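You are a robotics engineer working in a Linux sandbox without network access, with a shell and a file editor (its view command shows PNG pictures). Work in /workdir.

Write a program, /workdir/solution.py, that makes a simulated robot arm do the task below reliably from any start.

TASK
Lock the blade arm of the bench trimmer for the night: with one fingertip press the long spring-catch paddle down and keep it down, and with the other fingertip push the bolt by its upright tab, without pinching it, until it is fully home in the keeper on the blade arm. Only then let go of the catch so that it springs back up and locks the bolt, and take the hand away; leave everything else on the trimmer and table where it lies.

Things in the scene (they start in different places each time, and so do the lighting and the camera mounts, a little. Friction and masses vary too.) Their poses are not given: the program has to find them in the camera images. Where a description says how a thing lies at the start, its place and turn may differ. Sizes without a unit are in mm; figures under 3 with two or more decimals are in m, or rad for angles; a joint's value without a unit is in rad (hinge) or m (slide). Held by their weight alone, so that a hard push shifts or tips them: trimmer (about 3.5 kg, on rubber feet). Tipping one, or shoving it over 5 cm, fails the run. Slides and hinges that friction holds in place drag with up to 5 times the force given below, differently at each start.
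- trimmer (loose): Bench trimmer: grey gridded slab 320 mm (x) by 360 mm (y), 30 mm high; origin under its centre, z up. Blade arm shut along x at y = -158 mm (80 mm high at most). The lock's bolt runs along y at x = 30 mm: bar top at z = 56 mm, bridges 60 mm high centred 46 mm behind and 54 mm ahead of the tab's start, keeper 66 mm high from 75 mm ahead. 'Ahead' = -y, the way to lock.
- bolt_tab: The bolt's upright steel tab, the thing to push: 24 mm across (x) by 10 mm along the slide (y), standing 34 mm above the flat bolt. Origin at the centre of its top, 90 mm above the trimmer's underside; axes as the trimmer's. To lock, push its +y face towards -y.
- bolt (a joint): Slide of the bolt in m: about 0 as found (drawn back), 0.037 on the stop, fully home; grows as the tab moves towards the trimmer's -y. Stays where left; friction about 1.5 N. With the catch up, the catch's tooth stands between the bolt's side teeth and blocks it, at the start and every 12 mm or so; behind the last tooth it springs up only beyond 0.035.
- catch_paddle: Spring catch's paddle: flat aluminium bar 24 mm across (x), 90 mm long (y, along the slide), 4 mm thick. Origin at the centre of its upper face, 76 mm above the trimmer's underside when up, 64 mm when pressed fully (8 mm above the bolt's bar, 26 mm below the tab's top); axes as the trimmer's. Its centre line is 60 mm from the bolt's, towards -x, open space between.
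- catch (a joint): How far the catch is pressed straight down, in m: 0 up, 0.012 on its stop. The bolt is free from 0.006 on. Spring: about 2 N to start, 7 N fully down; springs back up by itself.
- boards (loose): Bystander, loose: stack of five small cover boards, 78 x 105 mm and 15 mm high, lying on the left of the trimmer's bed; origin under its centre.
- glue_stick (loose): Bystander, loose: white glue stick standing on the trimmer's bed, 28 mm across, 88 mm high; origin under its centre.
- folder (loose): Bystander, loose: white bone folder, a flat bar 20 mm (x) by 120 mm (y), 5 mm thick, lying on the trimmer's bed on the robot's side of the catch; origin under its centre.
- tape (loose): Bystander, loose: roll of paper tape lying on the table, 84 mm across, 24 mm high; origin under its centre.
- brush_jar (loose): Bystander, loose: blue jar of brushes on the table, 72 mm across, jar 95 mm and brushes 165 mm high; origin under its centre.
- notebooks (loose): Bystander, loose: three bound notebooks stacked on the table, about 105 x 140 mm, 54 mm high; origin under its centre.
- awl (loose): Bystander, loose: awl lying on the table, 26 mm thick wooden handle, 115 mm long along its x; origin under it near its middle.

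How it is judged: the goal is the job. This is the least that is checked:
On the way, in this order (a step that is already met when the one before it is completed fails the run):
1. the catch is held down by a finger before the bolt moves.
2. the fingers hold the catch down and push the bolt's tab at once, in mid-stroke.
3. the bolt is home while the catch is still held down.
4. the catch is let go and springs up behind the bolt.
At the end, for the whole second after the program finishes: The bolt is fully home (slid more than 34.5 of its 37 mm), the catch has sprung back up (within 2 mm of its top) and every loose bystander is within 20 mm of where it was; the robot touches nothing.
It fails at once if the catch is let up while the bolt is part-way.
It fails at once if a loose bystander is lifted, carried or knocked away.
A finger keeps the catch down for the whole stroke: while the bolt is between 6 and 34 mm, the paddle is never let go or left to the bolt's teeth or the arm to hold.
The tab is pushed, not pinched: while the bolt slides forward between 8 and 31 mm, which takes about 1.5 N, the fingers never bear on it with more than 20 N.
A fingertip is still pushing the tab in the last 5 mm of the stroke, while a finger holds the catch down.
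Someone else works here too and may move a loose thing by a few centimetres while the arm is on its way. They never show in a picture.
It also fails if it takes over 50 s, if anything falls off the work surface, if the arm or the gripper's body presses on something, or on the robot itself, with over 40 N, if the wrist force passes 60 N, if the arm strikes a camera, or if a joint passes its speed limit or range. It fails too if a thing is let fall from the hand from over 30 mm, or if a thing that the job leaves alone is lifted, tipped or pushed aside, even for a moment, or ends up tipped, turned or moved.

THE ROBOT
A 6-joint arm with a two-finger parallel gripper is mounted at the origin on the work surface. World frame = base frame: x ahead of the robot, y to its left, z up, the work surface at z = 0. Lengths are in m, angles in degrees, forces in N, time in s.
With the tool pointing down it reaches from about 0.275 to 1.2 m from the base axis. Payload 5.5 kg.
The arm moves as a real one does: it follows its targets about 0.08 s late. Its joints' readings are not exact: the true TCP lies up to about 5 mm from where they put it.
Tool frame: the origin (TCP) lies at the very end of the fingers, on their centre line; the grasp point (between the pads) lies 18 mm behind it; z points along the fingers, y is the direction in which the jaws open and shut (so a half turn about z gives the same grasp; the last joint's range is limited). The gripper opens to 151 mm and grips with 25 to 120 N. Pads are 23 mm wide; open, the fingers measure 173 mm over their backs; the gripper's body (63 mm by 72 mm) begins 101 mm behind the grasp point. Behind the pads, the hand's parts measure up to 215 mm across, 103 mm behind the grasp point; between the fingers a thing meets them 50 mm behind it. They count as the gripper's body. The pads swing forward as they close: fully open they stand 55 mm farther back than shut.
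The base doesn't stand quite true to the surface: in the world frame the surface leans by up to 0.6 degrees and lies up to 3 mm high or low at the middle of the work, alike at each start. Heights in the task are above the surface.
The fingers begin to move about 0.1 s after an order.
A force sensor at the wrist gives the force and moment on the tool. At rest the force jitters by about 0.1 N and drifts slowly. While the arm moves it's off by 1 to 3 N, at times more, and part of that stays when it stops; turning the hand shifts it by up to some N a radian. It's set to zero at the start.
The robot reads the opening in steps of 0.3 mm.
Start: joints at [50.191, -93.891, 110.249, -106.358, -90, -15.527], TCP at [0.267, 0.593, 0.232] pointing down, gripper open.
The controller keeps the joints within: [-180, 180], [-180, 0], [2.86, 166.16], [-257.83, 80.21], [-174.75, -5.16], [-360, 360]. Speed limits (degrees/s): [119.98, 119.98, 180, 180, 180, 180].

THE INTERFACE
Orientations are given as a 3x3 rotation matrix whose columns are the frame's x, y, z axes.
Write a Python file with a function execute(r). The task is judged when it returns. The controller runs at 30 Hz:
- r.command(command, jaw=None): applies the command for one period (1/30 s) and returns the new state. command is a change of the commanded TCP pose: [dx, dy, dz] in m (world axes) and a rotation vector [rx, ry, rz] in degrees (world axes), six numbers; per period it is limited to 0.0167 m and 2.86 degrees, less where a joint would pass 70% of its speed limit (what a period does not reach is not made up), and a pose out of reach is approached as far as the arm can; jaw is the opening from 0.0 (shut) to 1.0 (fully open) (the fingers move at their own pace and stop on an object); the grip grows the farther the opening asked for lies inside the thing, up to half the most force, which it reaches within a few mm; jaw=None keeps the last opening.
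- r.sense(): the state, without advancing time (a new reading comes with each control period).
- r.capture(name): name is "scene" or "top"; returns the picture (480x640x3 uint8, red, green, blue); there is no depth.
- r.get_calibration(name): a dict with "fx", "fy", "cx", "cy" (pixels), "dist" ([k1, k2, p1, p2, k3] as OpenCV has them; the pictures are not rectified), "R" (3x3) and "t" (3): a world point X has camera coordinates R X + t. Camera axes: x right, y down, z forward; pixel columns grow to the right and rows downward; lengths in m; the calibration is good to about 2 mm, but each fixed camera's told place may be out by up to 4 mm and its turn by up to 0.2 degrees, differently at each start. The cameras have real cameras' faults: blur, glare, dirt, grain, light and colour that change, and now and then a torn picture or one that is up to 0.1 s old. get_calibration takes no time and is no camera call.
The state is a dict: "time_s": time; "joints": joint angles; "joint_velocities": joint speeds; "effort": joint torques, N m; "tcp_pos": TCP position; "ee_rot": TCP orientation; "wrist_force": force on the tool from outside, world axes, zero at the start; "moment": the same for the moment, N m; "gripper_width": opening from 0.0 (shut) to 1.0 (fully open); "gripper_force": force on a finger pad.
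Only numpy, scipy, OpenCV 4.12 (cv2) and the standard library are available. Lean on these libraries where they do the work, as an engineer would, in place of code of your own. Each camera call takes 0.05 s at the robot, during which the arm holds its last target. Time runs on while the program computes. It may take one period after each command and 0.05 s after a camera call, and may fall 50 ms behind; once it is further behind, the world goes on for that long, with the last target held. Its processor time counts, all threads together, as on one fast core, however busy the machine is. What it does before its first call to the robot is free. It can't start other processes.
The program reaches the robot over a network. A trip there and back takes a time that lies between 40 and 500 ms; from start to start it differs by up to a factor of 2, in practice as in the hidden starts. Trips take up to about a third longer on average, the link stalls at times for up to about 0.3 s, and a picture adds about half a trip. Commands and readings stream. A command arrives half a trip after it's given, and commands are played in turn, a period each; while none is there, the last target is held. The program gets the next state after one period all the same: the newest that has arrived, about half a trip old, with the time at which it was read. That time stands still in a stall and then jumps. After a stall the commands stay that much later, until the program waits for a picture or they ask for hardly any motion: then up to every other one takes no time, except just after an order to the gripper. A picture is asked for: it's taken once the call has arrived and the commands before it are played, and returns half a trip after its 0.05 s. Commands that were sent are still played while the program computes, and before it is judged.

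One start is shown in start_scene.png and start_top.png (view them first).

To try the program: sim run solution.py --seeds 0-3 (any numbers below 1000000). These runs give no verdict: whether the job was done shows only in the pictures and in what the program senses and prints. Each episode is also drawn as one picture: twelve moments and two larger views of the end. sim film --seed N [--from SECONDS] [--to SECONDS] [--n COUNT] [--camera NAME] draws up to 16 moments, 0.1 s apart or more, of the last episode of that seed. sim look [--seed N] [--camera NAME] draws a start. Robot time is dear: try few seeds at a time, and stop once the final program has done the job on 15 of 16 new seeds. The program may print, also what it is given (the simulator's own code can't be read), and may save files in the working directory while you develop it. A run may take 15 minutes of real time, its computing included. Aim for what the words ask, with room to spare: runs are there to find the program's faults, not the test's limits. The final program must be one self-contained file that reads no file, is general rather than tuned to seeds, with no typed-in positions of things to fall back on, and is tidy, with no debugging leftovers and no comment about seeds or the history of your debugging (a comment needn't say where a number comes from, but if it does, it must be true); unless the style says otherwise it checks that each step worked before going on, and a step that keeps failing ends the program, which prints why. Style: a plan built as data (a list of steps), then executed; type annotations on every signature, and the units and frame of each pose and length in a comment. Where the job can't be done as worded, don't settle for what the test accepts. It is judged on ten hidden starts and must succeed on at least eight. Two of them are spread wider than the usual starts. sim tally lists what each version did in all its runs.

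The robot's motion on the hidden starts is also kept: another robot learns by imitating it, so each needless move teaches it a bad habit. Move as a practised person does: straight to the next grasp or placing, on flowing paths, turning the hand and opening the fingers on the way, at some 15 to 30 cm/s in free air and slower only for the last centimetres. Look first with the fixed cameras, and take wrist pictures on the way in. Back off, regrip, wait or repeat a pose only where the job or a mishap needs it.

View /workdir/start_scene.png

View /workdir/start_top.png

```bash
cd /workdir; ls -la; sim --help; sim run --help; sim look --help; sim film --help; python3 -V; nproc
```

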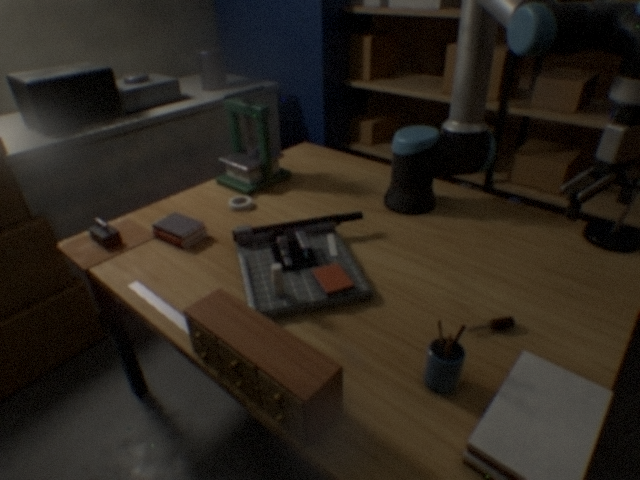

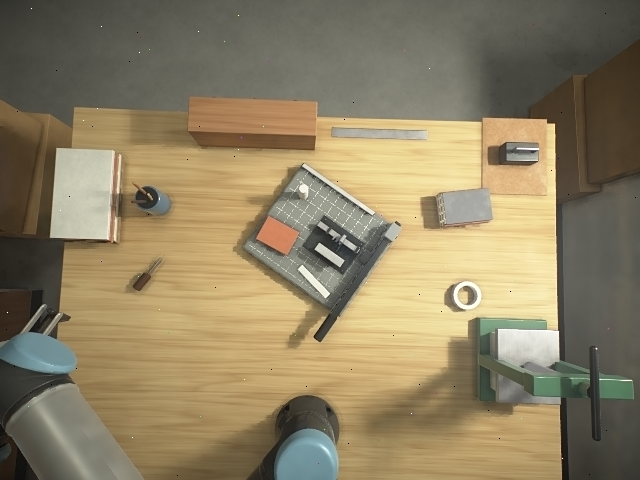

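```text
total 784
drwxr-xr-x  3 agent agent   4096 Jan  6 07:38 .
drwxr-xr-x 23 root  root    4096 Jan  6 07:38 ..
drwxr-xr-x  2 agent agent   4096 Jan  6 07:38 pics
-rw-r--r--  1 agent agent 465627 Jan  1  1970 start_scene.png
-rw-r--r--  1 agent agent 323546 Jan  1  1970 start_top.png
usage: sim [-h] {run,look,film,tally} ...

positional arguments:
  {run,look,film,tally}

options:
  -h, --help            show this help message and exit
usage: sim run [-h] [--seeds SEEDS] [--film] program

positional arguments:
  program

options:
  -h, --help     show this help message and exit
  --seeds SEEDS
  --film
usage: sim look [-h] [--seed SEED] [--camera CAMERA]

options:
  -h, --help       show this help message and exit
  --seed SEED
  --camera CAMERA
usage: sim film [-h] [--seed SEED] [--from START] [--to STOP] [--n N]
                [--camera CAMERA]

options:
  -h, --help       show this help message and exit
  --seed SEED
  --from START
  --to STOP
  --n N
  --camera CAMERA
Python 3.13.15
4
```

```bash
cd /workdir; for s in 0 1 2 3; do sim look --seed $s; done; sim look --seed 0 --camera top; ls -la pics; sim tally
python3 -c "
import cv2
a=cv2.imread('start_top.png')[150:350,225:425];b=cv2.imread('start_scene.png')[170:370,200:400]
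import numpy as np
b=(255*(b/255.)**.6).astype('uint8')
cv2.imwrite('z.png',np.hstack([cv2.resize(x,None,fx=4.5,fy=4.5,interpolation=cv2.INTER_CUBIC) for x in (a,b)]))"
```

View /workdir/z.png

```text
picture: /workdir/pics/look_1.png
picture: /workdir/pics/look_2.png
picture: /workdir/pics/look_3.png
picture: /workdir/pics/look_4.png
picture: /workdir/pics/look_5.png
total 2160
drwxr-xr-x 2 agent agent   4096 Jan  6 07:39 .
drwxr-xr-x 3 agent agent   4096 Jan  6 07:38 ..
-rw-r--r-- 1 agent agent 468996 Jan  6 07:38 look_1.png
-rw-r--r-- 1 agent agent 468220 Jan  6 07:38 look_2.png
-rw-r--r-- 1 agent agent 468867 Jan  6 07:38 look_3.png
-rw-r--r-- 1 agent agent 469121 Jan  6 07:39 look_4.png
-rw-r--r-- 1 agent agent 318682 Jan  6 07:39 look_5.png
no runs yet
```

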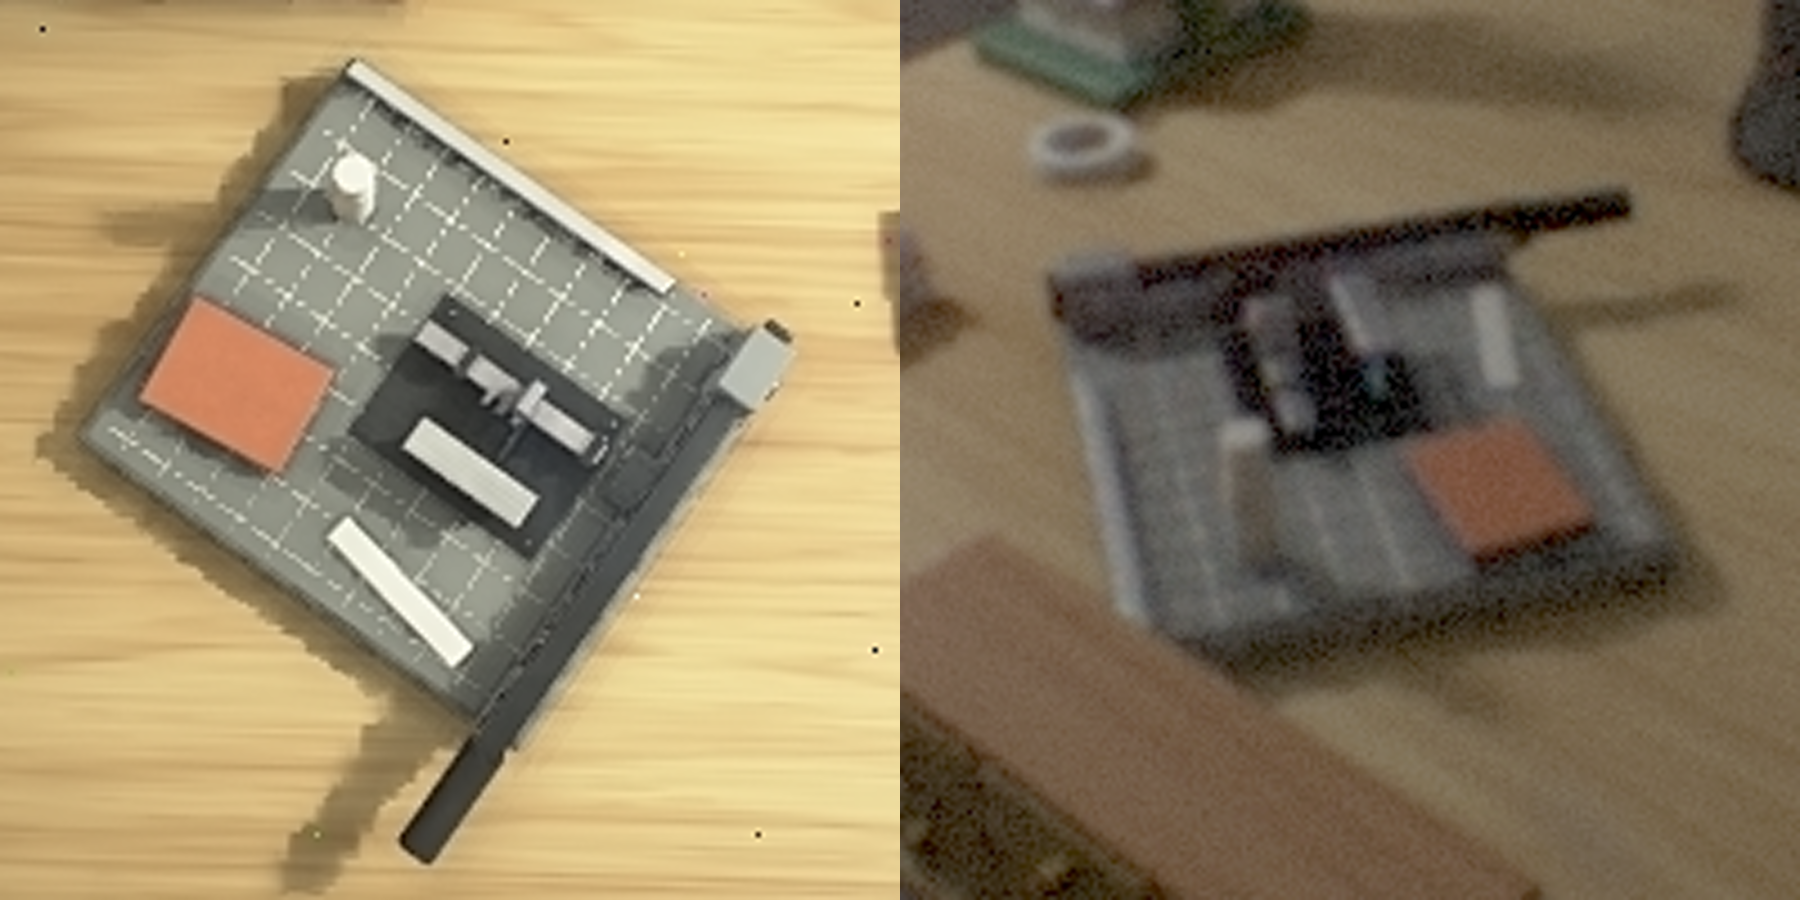

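```bash
cd /workdir; for s in 1 2 3 4 5 6 7 8 9 10 11; do sim look --seed $s --camera top; done
python3 -c "
import cv2,numpy as np
ims=[cv2.imread(f'pics/look_{i}.png') for i in range(5,17)]
print(ims[0].shape)
ims=[cv2.resize(i[110:400,170:470],None,fx=1.6,fy=1.6,interpolation=cv2.INTER_CUBIC) for i in ims]
cv2.imwrite('z.png',np.vstack([np.hstack(ims[i:i+4]) for i in (0,4,8)]))"
```

View /workdir/z.png

```text
picture: /workdir/pics/look_6.png
picture: /workdir/pics/look_7.png
picture: /workdir/pics/look_8.png
picture: /workdir/pics/look_9.png
picture: /workdir/pics/look_10.png
picture: /workdir/pics/look_11.png
picture: /workdir/pics/look_12.png
picture: /workdir/pics/look_13.png
picture: /workdir/pics/look_14.png
picture: /workdir/pics/look_15.png
picture: /workdir/pics/look_16.png
(480, 640, 3)
```

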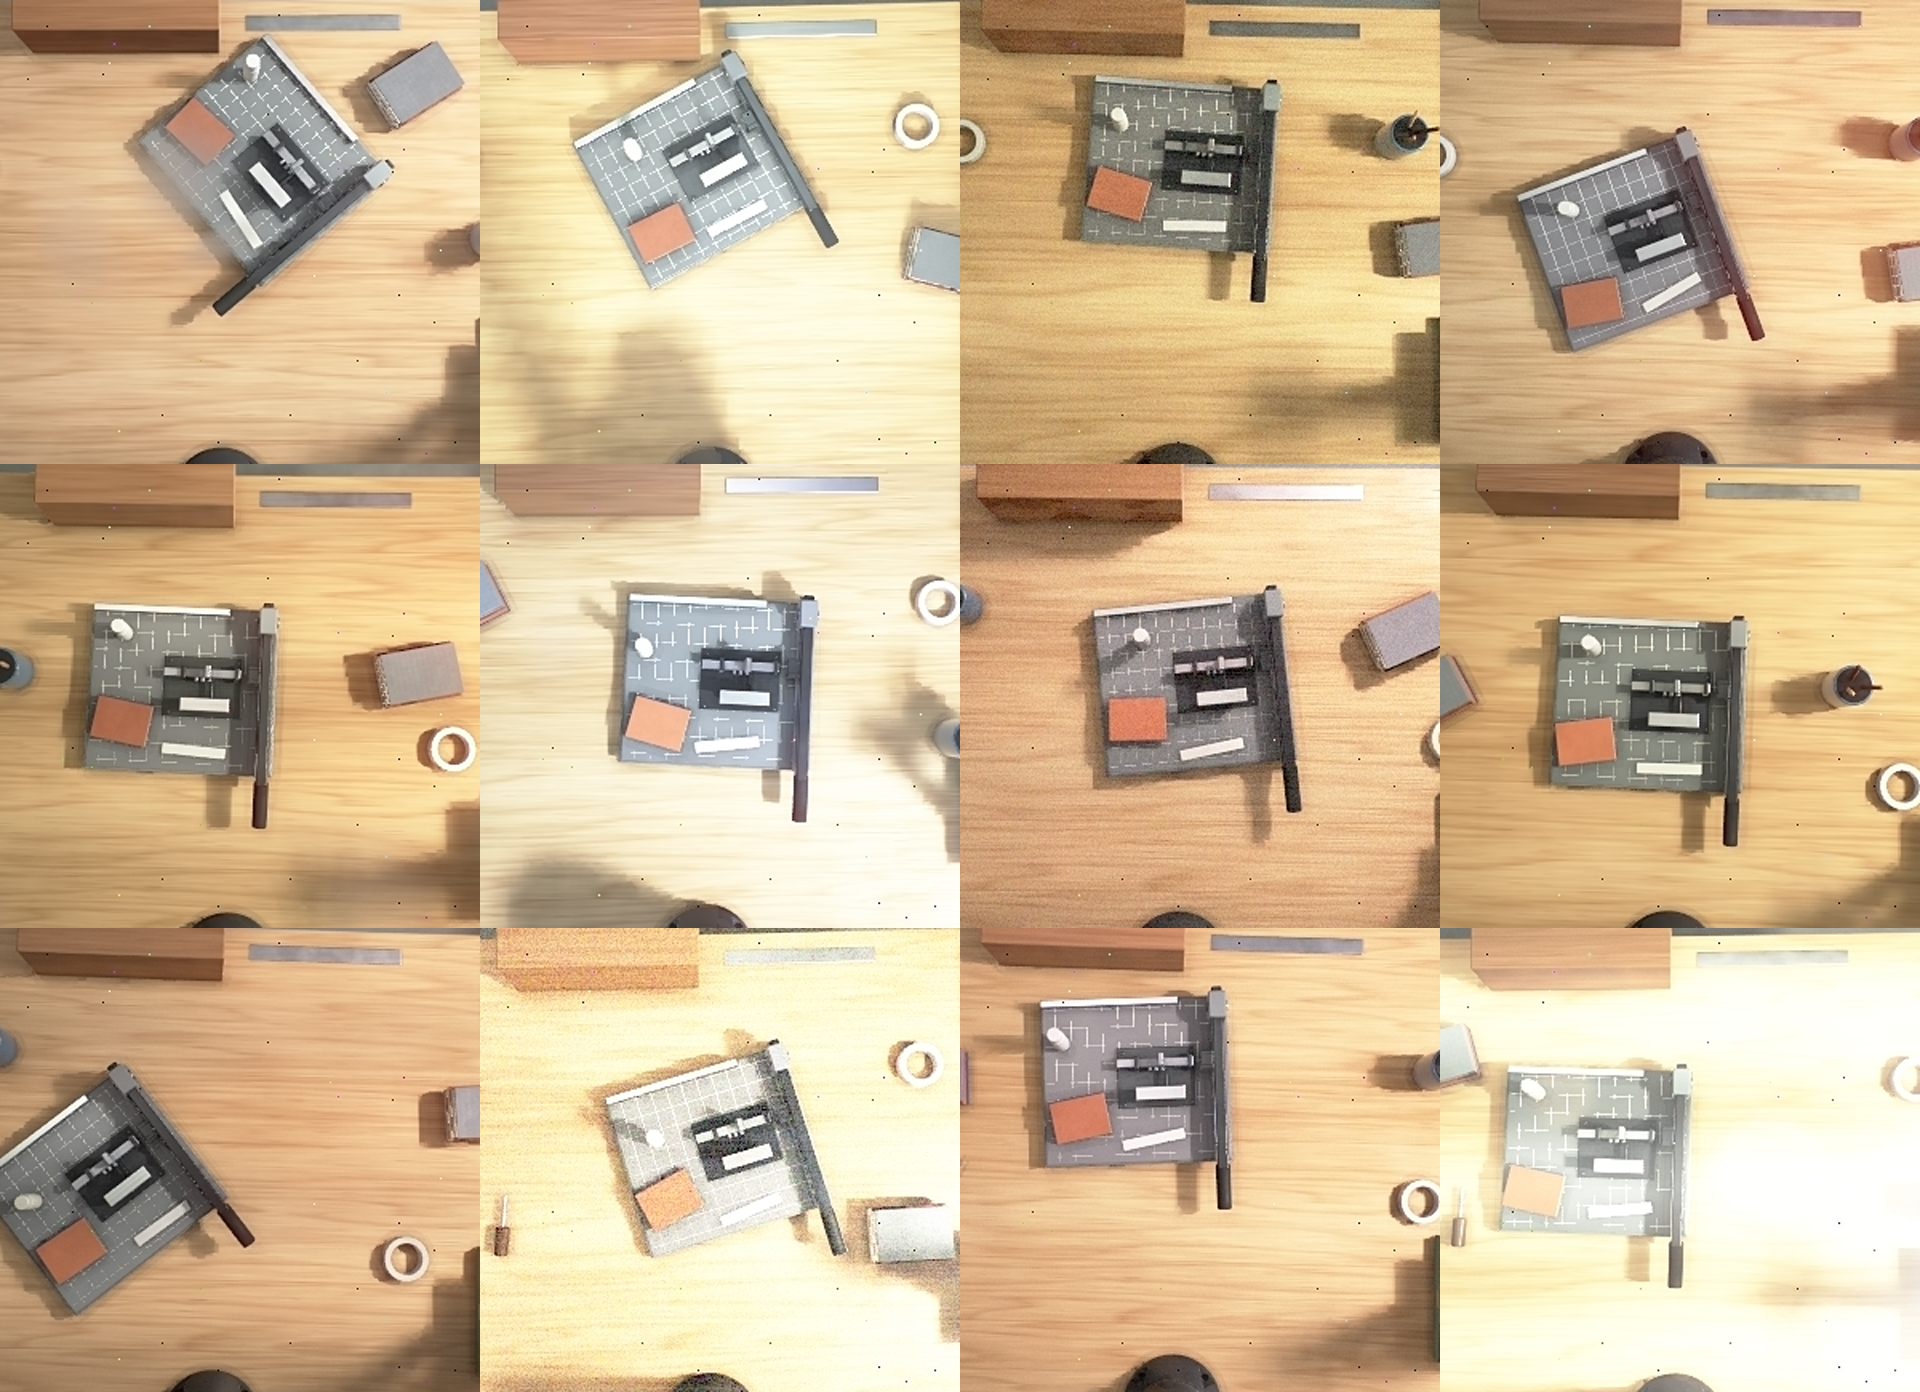

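```bash
cd /workdir; mkdir -p data; cat > probe.py <<'E'
import numpy as np, pickle, time, os
def execute(r):
    s=r.sense(); d={'s':s}
    for n in ('top','scene'):
        d[n]=r.capture(n); d['c'+n]=r.get_calibration(n)
        print(n, r.sense()['time_s'])
    k=len(os.listdir('data'))
    pickle.dump(d,open(f'data/p{time.time_ns()}.pk','wb'))
    np.set_printoptions(precision=4,suppress=True)
    for n in ('top','scene'):
        c=d['c'+n]; print({k:np.round(v,4).tolist() for k,v in c.items()}, -np.array(c['R']).T@c['t'])
    print(s)
E
time sim run probe.py --seeds 0-3; ls -la data pics
```

```text
seed 0: ran (1.69 s)
  peaks (forces smoothed over 0.04 s; joint_speed as a share of its limit): {'wrist_N': 0.04, 'joint_speed': 0.0}
  printed:
    top 0.15
    scene 0.3417
    {'fx': 400.1, 'fy': 400.1, 'cx': 310.3, 'cy': 248.2, 'dist': [0.028, 0.0, 0.0, 0.0, 0.0], 'R': [[-0.006, -1.0, 0.0073], [-0.9976, 0.0054, -0.0686], [0.0686, -0.0077, -0.9976]], 't': [-0.0046, 0.5175, 1.1884]} [0.4347 0.0017 1.2211]
    {'fx': 429.8, 'fy': 429.6, 'cx': 320.5, 'cy': 239.9, 'dist': [-0.028, 0.0185, 0.0, 0.0, 0.0], 'R': [[-0.6784, 0.7347, -0.0002], [0.4094, 0.3778, -0.8305], [-0.6101, -0.5634, -0.5571]], 't': [0.3324, -0.1459, 1.5887]} [1.2545 0.7061 0.7639]
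    {'time_s': 0.0, 'joints': array([  50.191 ,  -93.8906,  110.2487, -106.3581,  -90.0001,  -15.5273]), 'joint_velocities': array([ 0.0485, -0.0347, -0.1137, -0.0511, -0.1245,  0.0061]), 'effort': array([  0.2753, -40.466 , -47.2687,  -4.5484,   0.0336,   0.0015]), 'tcp_pos': array([0.2673, 0.5925, 0.232 ]), 'ee_rot': array([[ 0.4112,  0.9115,  0.    ],
           [ 0.9115, -0.4112, -0.    ],
           [ 0.    ,  0.    , -1.    ]]), 'wrist_force': array([0., 0., 0.]), 'moment': array([-0.    , -0.0005,  0.0003]), 'gripper_force': 0.0, 'gripper_width': 0.9995888594164458}
seed 1: ran (1.74 s)
  peaks (forces smoothed over 0.04 s; joint_speed as a share of its limit): {'wrist_N': 0.04, 'joint_speed': 0.0}
  printed:
    top 0.1667
    scene 0.3833
    {'fx': 400.1, 'fy': 400.1, 'cx': 310.3, 'cy': 248.2, 'dist': [0.028, 0.0, 0.0, 0.0, 0.0], 'R': [[-0.0202, -0.9998, 0.004], [-0.9967, 0.0199, -0.0784], [0.0783, -0.0056, -0.9969]], 't': [0.0151, 0.5155, 1.207]} [0.4196 0.0116 1.2436]
    {'fx': 429.8, 'fy': 429.6, 'cx': 320.5, 'cy': 239.9, 'dist': [-0.028, 0.0185, 0.0, 0.0, 0.0], 'R': [[-0.6607, 0.7507, -0.0006], [0.4106, 0.3607, -0.8375], [-0.6284, -0.5535, -0.5465]], 't': [0.3173, -0.1533, 1.5659]} [1.2566 0.6839 0.7276]
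    {'time_s': 0.0, 'joints': array([  50.1911,  -93.8905,  110.2486, -106.3582,  -90.0001,  -15.5271]), 'joint_velocities': array([-0.0209,  0.0142, -0.0989, -0.0135,  0.0687,  0.0937]), 'effort': array([  0.2761, -40.471 , -47.2668,  -4.5478,   0.0379,   0.0036]), 'tcp_pos': array([0.2673, 0.5925, 0.232 ]), 'ee_rot': array([[ 0.4112,  0.9115,  0.    ],
           [ 0.9115, -0.4112,  0.    ],
           [ 0.    ,  0.    , -1.    ]]), 'wrist_force': array([0., 0., 0.]), 'moment': array([0.0054, 0.0036, 0.002 ]), 'gripper_force': 0.0, 'gripper_width': 0.9995888594164458}
seed 2: ran (1.63 s)
  peaks (forces smoothed over 0.04 s; joint_speed as a share of its limit): {'wrist_N': 0.04, 'joint_speed': 0.0}
  printed:
    top 0.1333
    scene 0.2917
    {'fx': 400.1, 'fy': 400.1, 'cx': 310.3, 'cy': 248.2, 'dist': [0.028, 0.0, 0.0, 0.0, 0.0], 'R': [[0.0148, -0.9994, 0.0312], [-0.9972, -0.017, -0.0726], [0.0731, -0.0301, -0.9969]], 't': [-0.0157, 0.519, 1.2123]} [0.4293 0.0296 1.2467]
    {'fx': 429.8, 'fy': 429.6, 'cx': 320.5, 'cy': 239.9, 'dist': [-0.028, 0.0185, 0.0, 0.0, 0.0], 'R': [[-0.6725, 0.7395, -0.0293], [0.4212, 0.3499, -0.8367], [-0.6085, -0.5751, -0.5468]], 't': [0.3538, -0.1565, 1.5952]} [1.2745 0.7106 0.7518]
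    {'time_s': 0.0, 'joints': array([  50.1912,  -93.8905,  110.2486, -106.3581,  -90.0002,  -15.5271]), 'joint_velocities': array([-0.0334, -0.0485,  0.0507,  0.0269,  0.02  , -0.0677]), 'effort': array([  0.2753, -40.4744, -47.2688,  -4.5485,   0.034 ,  -0.0028]), 'tcp_pos': array([0.2673, 0.5925, 0.232 ]), 'ee_rot': array([[ 0.4112,  0.9115,  0.    ],
           [ 0.9115, -0.4112, -0.    ],
           [ 0.    ,  0.    , -1.    ]]), 'wrist_force': array([0., 0., 0.]), 'moment': array([-0.0001,  0.0008,  0.0006]), 'gripper_force': 0.0, 'gripper_width': 0.9995888594164458}
seed 3: ran (1.64 s)
  peaks (forces smoothed over 0.04 s; joint_speed as a share of its limit): {'wrist_N': 0.04, 'joint_speed': 0.0}
  printed:
    top 0.1333
    scene 0.3
    {'fx': 400.1, 'fy': 400.1, 'cx': 310.3, 'cy': 248.2, 'dist': [0.028, 0.0, 0.0, 0.0, 0.0], 'R': [[0.0234, -0.9997, -0.0052], [-0.9988, -0.0231, -0.0438], [0.0436, 0.0062, -0.999]], 't': [0.0088, 0.4969, 1.2275]} [0.4425 0.0126 1.2481]
    {'fx': 429.8, 'fy': 429.6, 'cx': 320.5, 'cy': 239.9, 'dist': [-0.028, 0.0185, 0.0, 0.0, 0.0], 'R': [[-0.6713, 0.7411, -0.0137], [0.4165, 0.3618, -0.8341], [-0.6131, -0.5656, -0.5515]], 't': [0.3501, -0.1535, 1.5887]} [1.2731 0.6947 0.753 ]
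    {'time_s': 0.0, 'joints': array([  50.1911,  -93.8906,  110.2485, -106.3582,  -90.    ,  -15.5272]), 'joint_velocities': array([-0.0499,  0.0467, -0.0022,  0.0469, -0.0606, -0.0442]), 'effort': array([  0.2721, -40.4801, -47.2697,  -4.5442,   0.0358,  -0.0006]), 'tcp_pos': array([0.2673, 0.5925, 0.232 ]), 'ee_rot': array([[ 0.4112,  0.9115,  0.    ],
           [ 0.9115, -0.4112,  0.    ],
           [ 0.    ,  0.    , -1.    ]]), 'wrist_force': array([0., 0., 0.]), 'moment': array([-0.0043,  0.0007,  0.0033]), 'gripper_force': 0.0, 'gripper_width': 0.9995888594164458}
4 run
data:
total 7224
drwxr-xr-x 2 agent agent    4096 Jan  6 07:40 .
drwxr-xr-x 4 agent agent    4096 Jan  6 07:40 ..
-rw-r--r-- 1 agent agent 1844724 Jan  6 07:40 p1799221220472840870.pk
-rw-r--r-- 1 agent agent 1844724 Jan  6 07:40 p1799221220632611271.pk
-rw-r--r-- 1 agent agent 1844724 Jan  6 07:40 p1799221221045898501.pk
-rw-r--r-- 1 agent agent 1844724 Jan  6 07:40 p1799221221273952295.pk

pics:
total 6748
drwxr-xr-x 2 agent agent   4096 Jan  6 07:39 .
drwxr-xr-x 4 agent agent   4096 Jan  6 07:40 ..
-rw-r--r-- 1 agent agent 468996 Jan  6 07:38 look_1.png
-rw-r--r-- 1 agent agent 309140 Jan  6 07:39 look_10.png
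-rw-r--r-- 1 agent agent 605877 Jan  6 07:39 look_11.png
-rw-r--r-- 1 agent agent 317050 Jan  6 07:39 look_12.png
-rw-r--r-- 1 agent agent 371285 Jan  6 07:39 look_13.png
-rw-r--r-- 1 agent agent 662278 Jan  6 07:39 look_14.png
-rw-r--r-- 1 agent agent 406860 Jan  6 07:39 look_15.png
-rw-r--r-- 1 agent agent 315822 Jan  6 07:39 look_16.png
-rw-r--r-- 1 agent agent 468220 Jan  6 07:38 look_2.png
-rw-r--r-- 1 agent agent 468867 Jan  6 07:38 look_3.png
-rw-r--r-- 1 agent agent 469121 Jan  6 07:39 look_4.png
-rw-r--r-- 1 agent agent 318682 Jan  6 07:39 look_5.png
-rw-r--r-- 1 agent agent 356586 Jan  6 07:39 look_6.png
-rw-r--r-- 1 agent agent 594026 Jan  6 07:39 look_7.png
-rw-r--r-- 1 agent agent 411249 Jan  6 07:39 look_8.png
-rw-r--r-- 1 agent agent 322169 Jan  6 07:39 look_9.png

real	0m6.066s
user	0m0.026s
sys	0m0.009s
```

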